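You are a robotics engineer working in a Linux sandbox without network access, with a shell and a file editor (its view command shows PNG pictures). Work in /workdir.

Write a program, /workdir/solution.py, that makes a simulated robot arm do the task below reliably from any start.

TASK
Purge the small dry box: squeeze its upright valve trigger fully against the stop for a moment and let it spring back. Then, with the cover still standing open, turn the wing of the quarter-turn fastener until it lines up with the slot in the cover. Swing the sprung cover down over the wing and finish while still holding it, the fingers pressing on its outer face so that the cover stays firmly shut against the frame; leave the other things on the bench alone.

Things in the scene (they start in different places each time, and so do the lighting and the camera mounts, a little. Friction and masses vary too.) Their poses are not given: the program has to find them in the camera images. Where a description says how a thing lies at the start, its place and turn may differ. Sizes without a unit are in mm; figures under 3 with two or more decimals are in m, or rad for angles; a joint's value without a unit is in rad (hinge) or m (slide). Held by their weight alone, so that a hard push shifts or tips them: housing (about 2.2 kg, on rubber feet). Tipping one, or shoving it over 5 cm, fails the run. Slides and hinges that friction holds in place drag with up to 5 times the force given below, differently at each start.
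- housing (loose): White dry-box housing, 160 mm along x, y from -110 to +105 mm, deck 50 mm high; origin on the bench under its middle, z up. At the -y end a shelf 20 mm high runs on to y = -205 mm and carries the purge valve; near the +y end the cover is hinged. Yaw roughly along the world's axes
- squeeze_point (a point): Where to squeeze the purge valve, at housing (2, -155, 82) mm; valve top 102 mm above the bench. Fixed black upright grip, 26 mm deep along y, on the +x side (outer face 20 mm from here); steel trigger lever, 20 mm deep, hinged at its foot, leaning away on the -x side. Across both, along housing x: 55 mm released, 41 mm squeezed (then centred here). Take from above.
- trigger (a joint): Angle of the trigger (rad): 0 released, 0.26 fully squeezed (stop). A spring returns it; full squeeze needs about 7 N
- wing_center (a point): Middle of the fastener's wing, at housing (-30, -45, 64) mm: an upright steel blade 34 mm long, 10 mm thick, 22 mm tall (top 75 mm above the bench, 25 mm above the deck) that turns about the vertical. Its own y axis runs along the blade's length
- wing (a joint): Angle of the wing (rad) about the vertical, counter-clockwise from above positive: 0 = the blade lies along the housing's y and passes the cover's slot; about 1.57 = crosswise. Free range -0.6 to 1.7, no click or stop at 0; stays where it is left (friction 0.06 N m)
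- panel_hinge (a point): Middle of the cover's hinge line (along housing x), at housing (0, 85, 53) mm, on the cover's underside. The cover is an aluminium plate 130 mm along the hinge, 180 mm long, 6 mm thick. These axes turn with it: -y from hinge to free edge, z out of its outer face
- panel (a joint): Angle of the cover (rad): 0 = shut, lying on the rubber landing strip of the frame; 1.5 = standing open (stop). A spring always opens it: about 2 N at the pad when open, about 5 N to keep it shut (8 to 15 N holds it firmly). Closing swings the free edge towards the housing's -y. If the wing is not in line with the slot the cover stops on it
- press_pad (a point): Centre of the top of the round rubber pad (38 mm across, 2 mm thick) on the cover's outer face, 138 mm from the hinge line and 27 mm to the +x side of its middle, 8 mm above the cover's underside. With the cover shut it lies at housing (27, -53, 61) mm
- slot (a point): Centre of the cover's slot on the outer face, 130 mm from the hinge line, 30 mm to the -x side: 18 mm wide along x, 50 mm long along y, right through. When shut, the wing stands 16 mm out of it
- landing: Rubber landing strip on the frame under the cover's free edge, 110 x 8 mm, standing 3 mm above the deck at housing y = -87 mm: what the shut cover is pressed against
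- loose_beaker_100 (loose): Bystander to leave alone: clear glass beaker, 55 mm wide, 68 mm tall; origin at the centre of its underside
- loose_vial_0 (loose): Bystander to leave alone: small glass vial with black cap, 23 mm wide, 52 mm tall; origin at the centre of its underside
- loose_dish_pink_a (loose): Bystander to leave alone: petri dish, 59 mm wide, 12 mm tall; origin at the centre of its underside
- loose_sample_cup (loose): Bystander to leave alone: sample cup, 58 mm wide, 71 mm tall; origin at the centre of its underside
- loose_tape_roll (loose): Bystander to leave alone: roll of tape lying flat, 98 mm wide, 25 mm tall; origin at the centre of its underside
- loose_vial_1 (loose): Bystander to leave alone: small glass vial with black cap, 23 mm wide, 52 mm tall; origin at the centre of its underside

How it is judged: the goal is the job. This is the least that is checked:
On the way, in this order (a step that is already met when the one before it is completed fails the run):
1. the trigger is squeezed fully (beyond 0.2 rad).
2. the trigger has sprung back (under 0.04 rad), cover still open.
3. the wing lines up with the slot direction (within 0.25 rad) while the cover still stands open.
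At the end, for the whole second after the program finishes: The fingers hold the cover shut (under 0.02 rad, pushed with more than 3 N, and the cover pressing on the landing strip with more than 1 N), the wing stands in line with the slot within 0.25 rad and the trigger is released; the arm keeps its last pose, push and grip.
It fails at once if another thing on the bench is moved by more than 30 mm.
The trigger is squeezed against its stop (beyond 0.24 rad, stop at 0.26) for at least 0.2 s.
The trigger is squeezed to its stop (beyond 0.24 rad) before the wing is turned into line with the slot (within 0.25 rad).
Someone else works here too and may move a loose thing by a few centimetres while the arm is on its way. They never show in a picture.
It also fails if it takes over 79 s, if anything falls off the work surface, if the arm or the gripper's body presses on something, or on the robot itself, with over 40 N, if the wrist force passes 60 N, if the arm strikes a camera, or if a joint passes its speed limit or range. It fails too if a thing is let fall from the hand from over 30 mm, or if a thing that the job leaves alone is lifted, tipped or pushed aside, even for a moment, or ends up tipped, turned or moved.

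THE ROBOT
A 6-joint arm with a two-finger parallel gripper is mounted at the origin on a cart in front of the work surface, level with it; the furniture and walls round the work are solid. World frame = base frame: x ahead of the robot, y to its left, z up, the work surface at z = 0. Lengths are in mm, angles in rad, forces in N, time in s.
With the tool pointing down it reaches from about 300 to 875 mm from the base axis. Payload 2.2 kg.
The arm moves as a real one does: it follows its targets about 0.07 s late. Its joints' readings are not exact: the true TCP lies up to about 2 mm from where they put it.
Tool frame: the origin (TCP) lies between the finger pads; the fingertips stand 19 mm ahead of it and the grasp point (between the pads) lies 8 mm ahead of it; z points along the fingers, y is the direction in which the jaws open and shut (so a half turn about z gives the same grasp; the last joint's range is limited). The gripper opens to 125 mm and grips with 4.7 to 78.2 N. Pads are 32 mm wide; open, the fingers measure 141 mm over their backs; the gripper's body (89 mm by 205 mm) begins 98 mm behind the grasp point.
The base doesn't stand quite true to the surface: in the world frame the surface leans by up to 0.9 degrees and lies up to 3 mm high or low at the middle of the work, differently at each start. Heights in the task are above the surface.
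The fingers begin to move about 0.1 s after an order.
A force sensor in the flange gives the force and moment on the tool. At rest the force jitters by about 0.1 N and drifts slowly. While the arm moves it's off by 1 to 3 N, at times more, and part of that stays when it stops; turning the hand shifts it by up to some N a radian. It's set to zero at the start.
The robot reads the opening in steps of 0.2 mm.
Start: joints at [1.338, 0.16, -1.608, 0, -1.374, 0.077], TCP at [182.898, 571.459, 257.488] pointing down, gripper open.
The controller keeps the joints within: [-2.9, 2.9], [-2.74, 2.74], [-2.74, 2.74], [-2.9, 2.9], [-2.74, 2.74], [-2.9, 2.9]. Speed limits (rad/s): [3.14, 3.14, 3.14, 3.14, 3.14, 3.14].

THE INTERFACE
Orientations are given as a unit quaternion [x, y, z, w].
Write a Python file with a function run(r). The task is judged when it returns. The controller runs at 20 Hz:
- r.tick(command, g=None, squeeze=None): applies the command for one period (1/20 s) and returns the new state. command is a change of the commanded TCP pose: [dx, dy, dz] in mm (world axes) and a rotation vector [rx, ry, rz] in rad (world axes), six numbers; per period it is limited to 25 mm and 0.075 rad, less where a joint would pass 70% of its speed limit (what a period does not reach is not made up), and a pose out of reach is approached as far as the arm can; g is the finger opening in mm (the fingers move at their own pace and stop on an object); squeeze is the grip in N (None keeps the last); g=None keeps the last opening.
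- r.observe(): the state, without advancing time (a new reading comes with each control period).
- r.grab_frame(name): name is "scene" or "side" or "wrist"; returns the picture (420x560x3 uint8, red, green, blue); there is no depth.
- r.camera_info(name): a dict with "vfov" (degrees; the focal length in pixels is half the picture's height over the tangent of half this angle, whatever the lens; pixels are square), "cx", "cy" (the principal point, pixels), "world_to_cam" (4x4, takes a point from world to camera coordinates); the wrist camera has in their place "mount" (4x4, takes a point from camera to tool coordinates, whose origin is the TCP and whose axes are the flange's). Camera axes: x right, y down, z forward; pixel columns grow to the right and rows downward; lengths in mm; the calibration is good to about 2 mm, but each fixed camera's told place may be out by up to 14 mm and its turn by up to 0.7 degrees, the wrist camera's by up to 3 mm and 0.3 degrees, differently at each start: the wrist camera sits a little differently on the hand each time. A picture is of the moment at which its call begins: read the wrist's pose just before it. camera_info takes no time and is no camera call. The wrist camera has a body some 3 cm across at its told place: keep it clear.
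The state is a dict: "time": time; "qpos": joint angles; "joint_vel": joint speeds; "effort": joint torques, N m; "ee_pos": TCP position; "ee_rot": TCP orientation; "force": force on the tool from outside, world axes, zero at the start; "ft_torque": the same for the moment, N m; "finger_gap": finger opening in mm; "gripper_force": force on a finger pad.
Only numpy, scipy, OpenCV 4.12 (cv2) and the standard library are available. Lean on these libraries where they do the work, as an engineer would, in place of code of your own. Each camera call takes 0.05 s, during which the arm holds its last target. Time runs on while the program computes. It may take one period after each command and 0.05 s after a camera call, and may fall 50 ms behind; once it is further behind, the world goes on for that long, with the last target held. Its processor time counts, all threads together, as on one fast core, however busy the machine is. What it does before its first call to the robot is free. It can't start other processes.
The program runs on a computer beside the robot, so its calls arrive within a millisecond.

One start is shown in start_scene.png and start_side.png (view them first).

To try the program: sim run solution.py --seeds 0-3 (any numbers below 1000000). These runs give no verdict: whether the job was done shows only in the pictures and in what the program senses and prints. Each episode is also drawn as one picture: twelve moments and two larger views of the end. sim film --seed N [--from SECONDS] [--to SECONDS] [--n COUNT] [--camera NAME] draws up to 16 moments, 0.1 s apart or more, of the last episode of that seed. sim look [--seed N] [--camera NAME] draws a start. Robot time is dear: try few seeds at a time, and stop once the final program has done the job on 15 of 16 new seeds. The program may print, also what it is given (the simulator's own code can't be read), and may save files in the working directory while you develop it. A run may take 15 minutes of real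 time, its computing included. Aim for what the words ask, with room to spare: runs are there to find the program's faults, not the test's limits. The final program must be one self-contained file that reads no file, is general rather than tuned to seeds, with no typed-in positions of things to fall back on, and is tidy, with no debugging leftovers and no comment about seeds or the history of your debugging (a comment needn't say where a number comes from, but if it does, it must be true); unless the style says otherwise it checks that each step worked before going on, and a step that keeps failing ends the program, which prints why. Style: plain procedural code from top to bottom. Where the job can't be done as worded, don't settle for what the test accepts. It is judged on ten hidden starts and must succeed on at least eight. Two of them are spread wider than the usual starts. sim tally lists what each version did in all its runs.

View /workdir/start_scene.png

View /workdir/start_side.png

```bash
cd /workdir; ls -la; sim --help; nproc; python3 -c "import numpy,scipy,cv2;print(numpy.__version__,scipy.__version__)"
```

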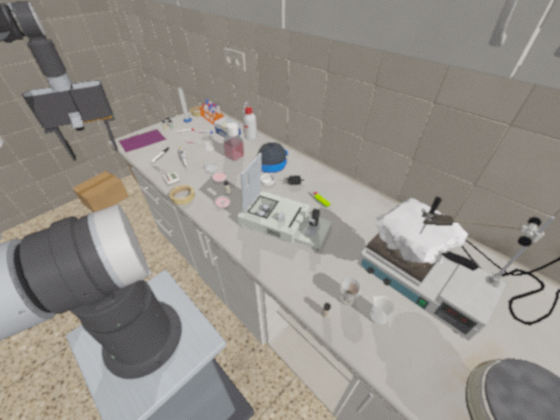

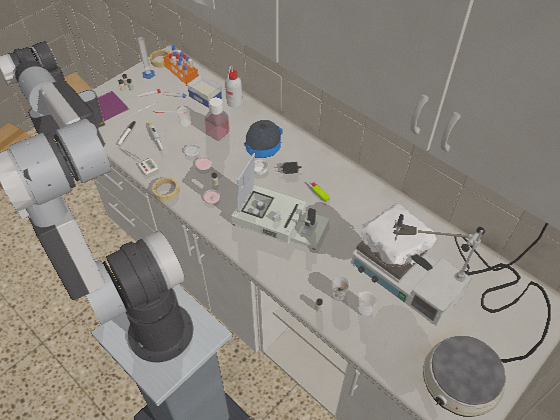

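```text
total 768
drwxr-xr-x  3 agent agent   4096 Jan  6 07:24 .
drwxr-xr-x 23 root  root    4096 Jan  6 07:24 ..
drwxr-xr-x  2 agent agent   4096 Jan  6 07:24 pics
-rw-r--r--  1 agent agent 356904 Jan  1  1970 start_scene.png
-rw-r--r--  1 agent agent 411036 Jan  1  1970 start_side.png
usage: sim [-h] {run,look,film,tally} ...

positional arguments:
  {run,look,film,tally}

options:
  -h, --help            show this help message and exit
4
2.3.5 1.16.1
```

```bash
cd /workdir; sim run --help; sim look --help; sim film --help; ls pics
mkdir -p dev; cat > dev/e0.py <<'E'
import numpy as np, cv2
def run(r):
    np.set_printoptions(precision=4,suppress=True)
    print(r.observe())
    for n in ("scene","side","wrist"):
        print(n,r.camera_info(n))
        cv2.imwrite(f"dev/e0_{n}.png",r.grab_frame(n)[...,::-1])
E
sim run dev/e0.py --seeds 0; for s in 1 2 3 4 5 6; do sim look --seed $s --camera side; done
```

```text
usage: sim run [-h] [--seeds SEEDS] [--film] program

positional arguments:
  program

options:
  -h, --help     show this help message and exit
  --seeds SEEDS
  --film
usage: sim look [-h] [--seed SEED] [--camera CAMERA]

options:
  -h, --help       show this help message and exit
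  --seed SEED
  --camera CAMERA
usage: sim film [-h] [--seed SEED] [--from START] [--to STOP] [--n N]
                [--camera CAMERA]

options:
  -h, --help       show this help message and exit
  --seed SEED
  --from START
  --to STOP
  --n N
  --camera CAMERA
seed 0: ran (1.45 s)
  peaks (forces smoothed over 0.04 s; joint_speed as a share of its limit): {'wrist_N': 0.11, 'joint_speed': 0.0}
  printed:
    {'time': 0.0, 'qpos': array([ 1.3377,  0.1601, -1.618 ,  0.0024, -1.3735,  0.0766]), 'joint_vel': array([ 0.0004,  0.0003, -0.0016, -0.0002,  0.0007,  0.    ]), 'effort': array([  0.0009, -44.3637,  30.1084,  -1.8279,  -0.131 ,   0.0085]), 'ee_pos': array([180.9012, 566.9089, 251.9042]), 'ee_rot': array([ 0.8078,  0.5894, -0.0046,  0.0024]), 'force': array([0., 0., 0.]), 'ft_torque': array([-0.0001, -0.0007,  0.0004]), 'gripper_force': 0.0, 'finger_gap': 125.034}
    scene {'vfov': 72.9450455324337, 'cx': 273.7446643048795, 'cy': 207.58725508462612, 'world_to_cam': array([[   0.7214,   -0.6915,   -0.0369, -367.4071],
           [  -0.4945,   -0.4771,   -0.7265,  326.1264],
           [   0.4848,    0.5424,   -0.6862,  753.0394],
           [   0.    ,    0.    ,    0.    ,    1.    ]])}
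    side {'vfov': 40.33891015504519, 'cx': 269.28020111573284, 'cy': 212.49424649949793, 'world_to_cam': array([[   0.6566,   -0.7537,   -0.0284, -330.9076],
           [  -0.609 ,   -0.5076,   -0.6094,  362.4568],
           [   0.4449,    0.4174,   -0.7923, 1744.8621],
           [   0.    ,    0.    ,    0.    ,    1.    ]])}
    wrist {'vfov': 59.679910698766506, 'cx': 275.24290720028273, 'cy': 210.34373463703372, 'mount': array([[   0.0012,   -0.9664,   -0.2569,   84.0794],
           [   1.    ,    0.0014,   -0.0005,  -25.3277],
           [   0.0008,   -0.2569,    0.9664, -186.1277],
           [   0.    ,    0.    ,    0.    ,    1.    ]])}
1 run
picture: /workdir/pics/look_1.png
picture: /workdir/pics/look_2.png
picture: /workdir/pics/look_3.png
picture: /workdir/pics/look_4.png
picture: /workdir/pics/look_5.png
picture: /workdir/pics/look_6.png
```

```bash
cd /workdir; python3 -c "
import cv2,numpy as np
I=[cv2.imread(f'pics/look_{s}.png') for s in range(1,7)]
print(I[0].shape)
cv2.imwrite('dev/m.png',np.vstack([np.hstack(I[:3]),np.hstack(I[3:])]))"; ls pics dev
```

View /workdir/dev/m.png

View /workdir/dev/e0_wrist.png

```text
(420, 560, 3)
dev:
e0.py
e0_scene.png
e0_side.png
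e0_wrist.png
m.png

pics:
look_1.png
look_2.png
look_3.png
look_4.png
look_5.png
look_6.png
```

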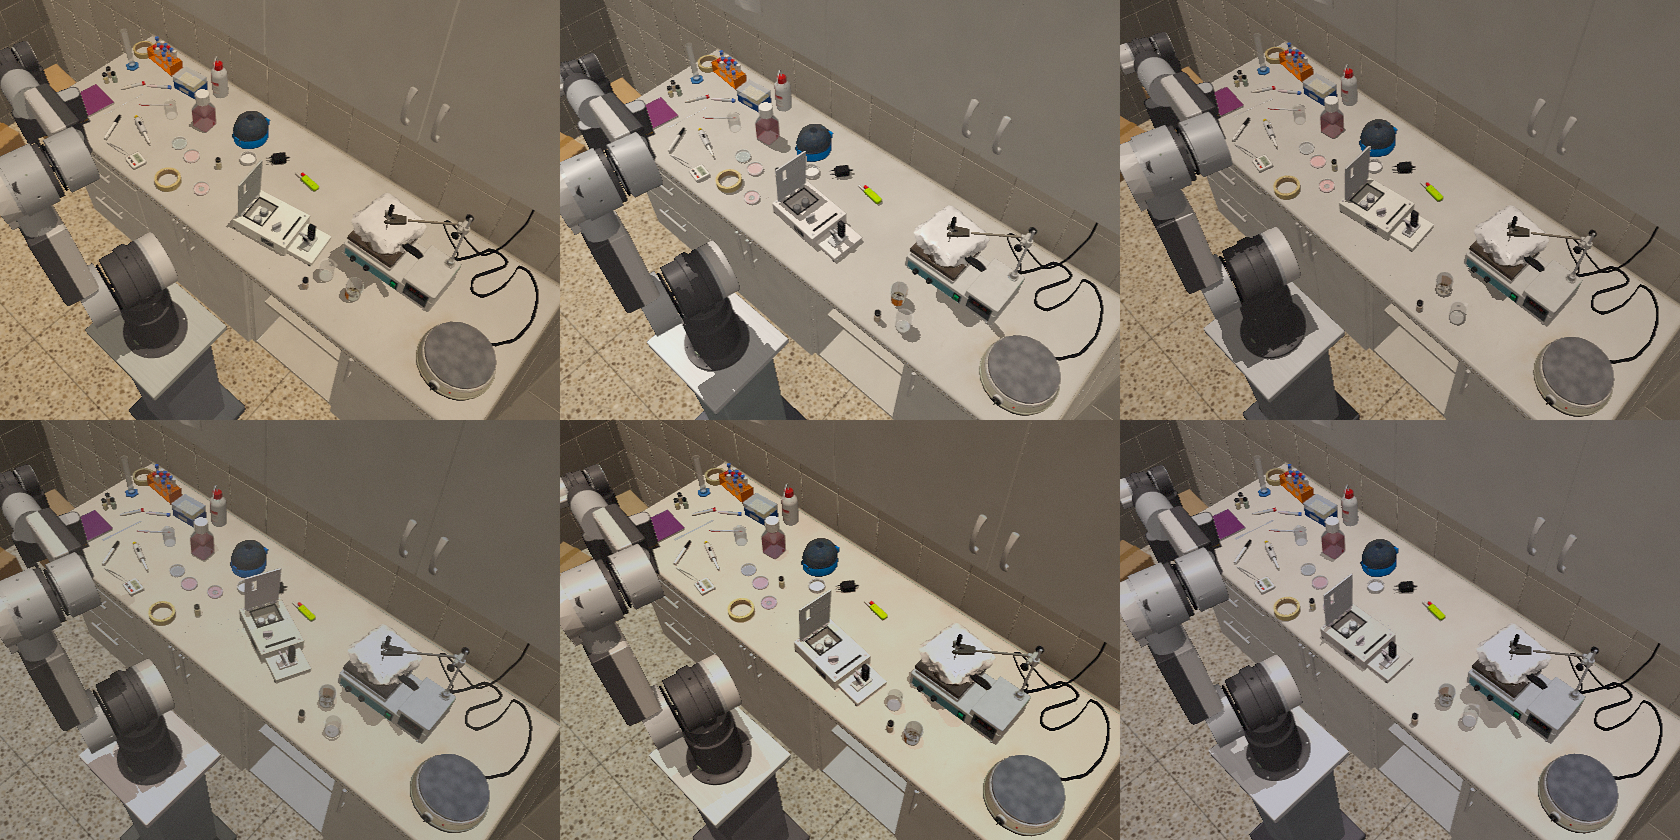

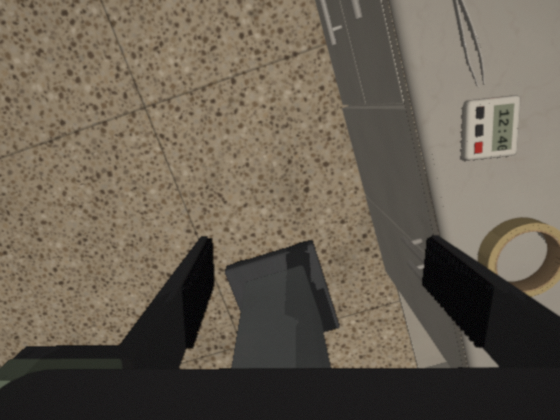

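```bash
cd /workdir; python3 -c "
import numpy as np
W=np.array([[0.6566,-0.7537,-0.0284,-330.9076],[-0.609,-0.5076,-0.6094,362.4568],[0.4449,0.4174,-0.7923,1744.8621]])
f=210/np.tan(np.radians(40.339/2));R=W[:,:3];c=-R.T@W[:,3];print(c)
for u,v,z in [(272,212,50),(311,210,102),(252,153,233),(400,215,150),(233,70,200),(262,125,100),(300,135,0),(260,280,0)]:
  d=R.T@np.array([(u-269.3)/f,(v-212.5)/f,1]);print(c+d*(z-c[2])/d[2])
"
```

```text
[-338.27902693 -793.72742698 1593.93763991]
[536.20872461  13.98612244  50.        ]
[ 595.38596604 -106.56983134  102.        ]
[574.74783262 127.94188152 233.        ]
[ 728.91472483 -356.1581728   150.        ]
[873.18900896 498.00636253 200.        ]
[794.41299304 285.48337418 100.        ]
[922.84876433 205.23557285   0.        ]
[ 330.29625726 -111.47158418    0.        ]
```

```bash
cd /workdir; cat > dev/e1.py <<'E'
import numpy as np, cv2, pickle, os, glob
from scipy.spatial.transform import Rotation as Ro
def down(yaw): return Ro.from_euler('z',yaw)*Ro.from_euler('x',np.pi)
def run(r):
    np.set_printoptions(precision=3,suppress=True)
    s=r.observe(); C=[s['ee_pos'].copy(),Ro.from_quat(s['ee_rot'])]
    k=len(glob.glob('dev/d1_*.pkl')); D=[]
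    def move(p,R,v=250,w=0.9):
        p=np.array(p,float);dp=p-C[0];dr=(R*C[1].inv()).as_rotvec()
        n=int(max(np.linalg.norm(dp)/v,np.linalg.norm(dr)/w)*20*1.5)+2
        u=np.linspace(0,1,n+1);u=np.diff(u*u*(3-2*u))
        for a in u: r.tick(np.r_[dp*a,dr*a])
        C[0]=p;C[1]=R
        for i in range(6): s=r.tick(np.zeros(6))
        print(round(s['time'],2),s['ee_pos']-p,s['qpos'],s['force'])
    def shot(n='wrist'):
        s=r.observe();im=r.grab_frame(n);D.append((n,s,r.camera_info(n),im))
    shot('scene');shot('side')
    move([450,330,340],down(0.6))
    move([560,0,340],down(0));shot()
    move([620,-30,300],down(0));shot()
    move([560,-60,300],down(-np.pi/2));shot()
    move([560,-130,240],down(-np.pi/2));shot()
    move([560,-130,190],down(-np.pi/2));shot()
    move([560,-130,240],down(0));shot();shot('side')
    pickle.dump(D,open(f'dev/d1_{k}.pkl','wb'))
    cv2.imwrite(f'dev/d1_{k}.png',np.vstack([np.hstack([d[3] for d in D[2:5]]),np.hstack([d[3] for d in D[5:8]])])[...,::-1])
E
sim run dev/e1.py --seeds 0
```

View /workdir/dev/d1_0.png

```text
seed 0: stopped at 5.54 s: the arm or the gripper's body pressed on something with over 40 N (arm wrist2 on wall_cabinet_1_c12) (5.54 s)
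  peaks (forces smoothed over 0.04 s; joint_speed as a share of its limit): {'wrist_N': 5.5, 'joint_speed': 0.15}
  printed:
    2.7 [1.927 4.51  5.491] [ 0.721  0.032 -1.583 -0.003 -1.517  0.121] [ 5.045 -2.349 -0.197]
    5.15 [1.801 4.711 5.413] [ 0.092  0.031 -1.584 -0.002 -1.518  0.091] [ 6.87  -7.559 -0.173]
seed 0 drawn, picture: /workdir/pics/film_2_0.png
1 run
```

```text
The path /workdir/dev/d1_0.png does not exist. Please provide a valid path.
```

View /workdir/pics/film_2_0.png

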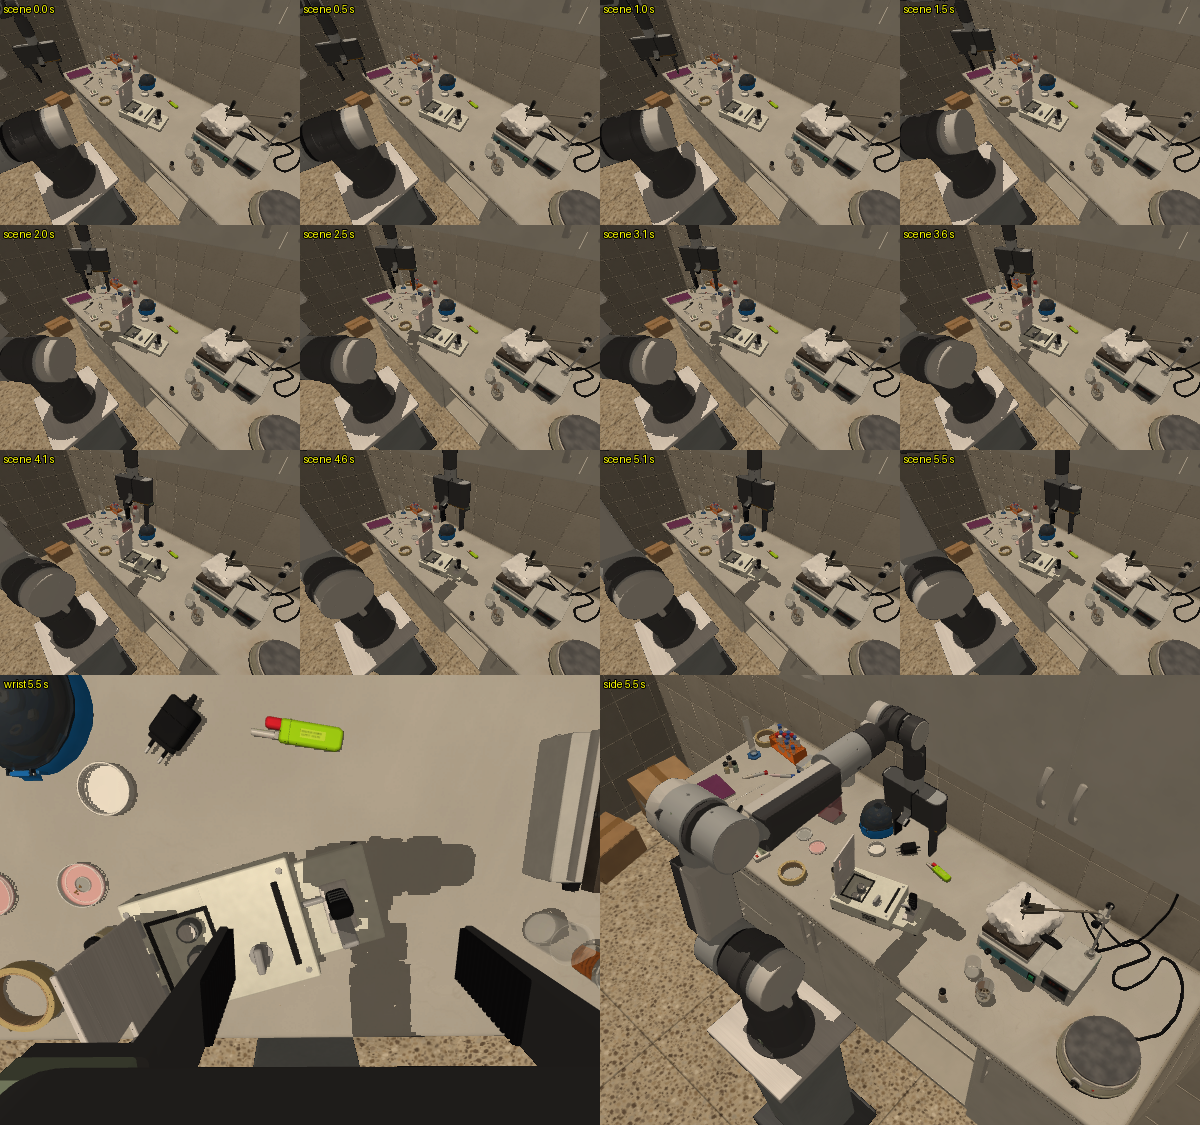

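```bash
cd /workdir; python3 -c "
import cv2,numpy as np
I=[cv2.resize(cv2.convertScaleAbs(cv2.imread(f'dev/e0_{s}.png'),alpha=1.6)[:260],None,fx=3,fy=3,interpolation=cv2.INTER_CUBIC) for s in ('scene','side')]
cv2.imwrite('dev/m.png',np.vstack(I))"
```

View /workdir/dev/m.png

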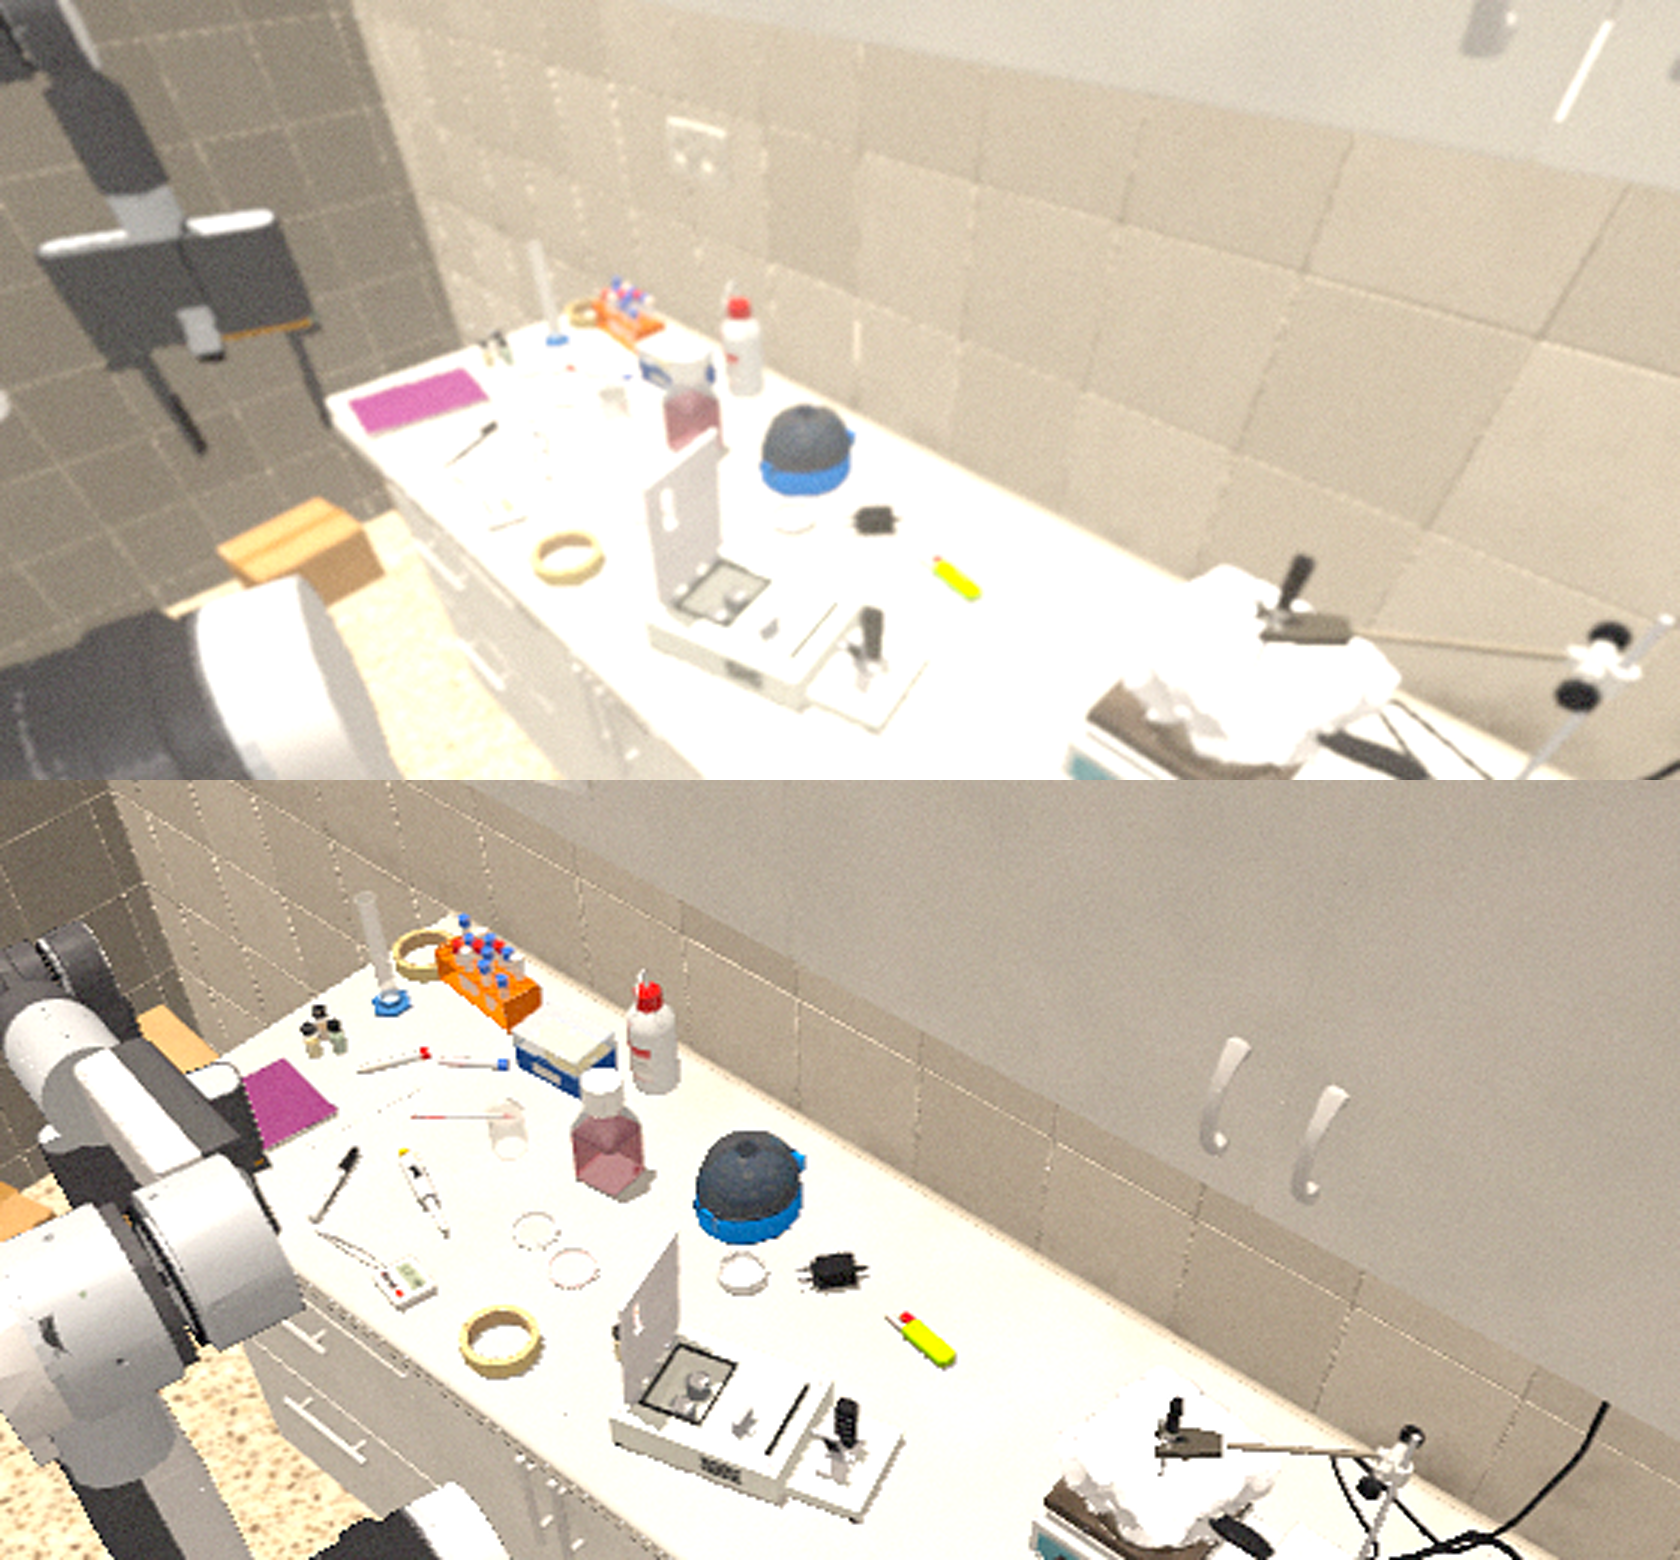

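```bash
cd /workdir; python3 -c "
import numpy as np
np.set_printoptions(precision=1,suppress=True)
S=(np.array([[0.6566,-0.7537,-0.0284,-330.9076],[-0.609,-0.5076,-0.6094,362.4568],[0.4449,0.4174,-0.7923,1744.8621]]),40.339,269.3,212.5)
C=(np.array([[0.7214,-0.6915,-0.0369,-367.4071],[-0.4945,-0.4771,-0.7265,326.1264],[0.4848,0.5424,-0.6862,753.0394]]),72.945,273.7,207.6)
def ray(K,u,v):
  W,vf,cx,cy=K;f=210/np.tan(np.radians(vf/2));R=W[:,:3];return -R.T@W[:,3],R.T@np.array([(u/3-cx)/f,(v/3-cy)/f,1])
def xz(a,b):
  t=np.linalg.solve(np.c_[a[1][[0,2]],-b[1][[0,2]]],(b[0]-a[0])[[0,2]]);return a[0]+t[0]*a[1],b[0]+t[1]*b[1]
print(ray(C,0,0)[0])
for sc in [(860,45),(1350,137),(1660,187)]:
  for sd in [(680,120),(1200,400),(1680,655)]: print(xz(ray(C,*sc),ray(S,*sd)))
print('handle',xz(ray(C,1485,50),ray(S,1213,372)))
for p in [(1000,560),(1400,620)]:
  c,d=ray(S,*p);print(c-d*c[2]/d[2])
"
```

```text
[  61.2 -506.9  740.1]
(array([594.9,  15.1, 617.9]), array([594.9, 215.2, 617.9]))
(array([588.4,   8.7, 619.4]), array([ 588.4, -363.5,  619.4]))
(array([587.7,   8. , 619.6]), array([ 587.7, -759. ,  619.6]))
(array([ 604.2, -334.7,  608.2]), array([604.2, 225.2, 608.2]))
(array([ 597.5, -336.8,  609.8]), array([ 597.5, -359.3,  609.8]))
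(array([ 596.7, -337.1,  610. ]), array([ 596.7, -758.7,  610. ]))
(array([ 603.8, -467.3,  608.5]), array([603.8, 224.9, 608.5]))
(array([ 597.2, -467.8,  610.2]), array([ 597.2, -359.4,  610.2]))
(array([ 596.4, -467.8,  610.3]), array([ 596.4, -758.7,  610.3]))
handle (array([ 588.3, -383. ,  653.5]), array([ 588.3, -369.4,  653.5]))
[794.9 -55.    0. ]
[1019.1 -468.5    0. ]
```

```bash
cd /workdir; cat > dev/e1.py <<'E'
import numpy as np, cv2, pickle, os, glob
from scipy.spatial.transform import Rotation as Ro
def down(yaw,lean=0,ly=0): return Ro.from_euler('x',ly)*Ro.from_euler('y',-lean)*Ro.from_euler('z',yaw)*Ro.from_euler('x',np.pi)
def run(r):
    np.set_printoptions(precision=3,suppress=True)
    for i in range(8): s=r.tick(np.zeros(6))
    print(s['ee_pos'])
    C=[s['ee_pos'].copy(),Ro.from_quat(s['ee_rot'])]
    k=len(glob.glob('dev/d1_*.pkl')); D=[];L=[]
    def move(p,R,v=250,w=0.9):
        p=np.array(p,float);dp=p-C[0];dr=(R*C[1].inv()).as_rotvec()
        n=int(max(np.linalg.norm(dp)/v,np.linalg.norm(dr)/w)*20*1.5)+2
        u=np.linspace(0,1,n+1);u=np.diff(u*u*(3-2*u))
        for a in u: L.append(r.tick(np.r_[dp*a,dr*a]))
        C[0]=p;C[1]=R
        for i in range(6): s=r.tick(np.zeros(6))
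        print(round(s['time'],2),s['ee_pos']-p,s['qpos'],s['force'])
    def shot(n='wrist'):
        s=r.observe();im=r.grab_frame(n);D.append((n,s,r.camera_info(n),im))
    shot('scene');shot('side')
    move([400,330,330],down(0.6,0.1))
    move([510,-30,320],down(0,0.26));shot()
    move([520,-80,250],down(0,0.26));shot()
    move([550,-60,280],down(-np.pi/2,0.15));shot()
    move([550,-130,220],down(-np.pi/2,0.1));shot()
    move([550,-90,170],down(-np.pi/2,0.1));shot()
    move([520,-100,160],down(0,0.1));shot();shot('side');shot('scene')
    pickle.dump((D,L),open(f'dev/d1_{k}.pkl','wb'))
    cv2.imwrite(f'dev/d1_{k}.png',np.vstack([np.hstack([d[3] for d in D[2:5]]),np.hstack([d[3] for d in D[5:8]])])[...,::-1])
E
sim run dev/e1.py --seeds 0
```

View /workdir/dev/d1_0.png

```text
seed 0: ran (15.8 s)
  peaks (forces smoothed over 0.04 s; joint_speed as a share of its limit): {'wrist_N': 2.98, 'joint_speed': 0.29}
  printed:
    [180.933 566.88  251.848]
    2.85 [1.876 4.479 5.522] [ 0.838 -0.135 -1.774 -0.079 -1.427  0.246] [ 4.919 -2.944  0.69 ]
    5.5 [1.796 4.446 5.67 ] [ 0.051 -0.336 -1.972 -0.016 -1.236  0.054] [ 6.973 -7.831  2.163]
    6.45 [1.798 4.013 5.163] [-0.069 -0.266 -2.045  0.019 -1.094 -0.075] [ 7.273 -7.599  2.581]
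    9.5 [2.088 4.684 5.582] [-0.011 -0.1   -1.83  -0.009 -1.263  1.562] [ -0.607 -18.126  -0.054]
    10.5 [1.888 4.314 5.605] [-0.146  0.007 -1.834  0.005 -1.202  1.424] [ -0.537 -17.489   0.24 ]
    11.3 [1.609 5.089 4.784] [-0.068  0.029 -1.911 -0.004 -1.104  1.503] [ -1.199 -18.439   0.041]
    14.35 [2.136 4.461 5.977] [-0.101 -0.04  -1.997  0.011 -1.075 -0.106] [ 7.52  -7.767  1.234]
seed 0 drawn, picture: /workdir/pics/film_3_0.png
1 run
```

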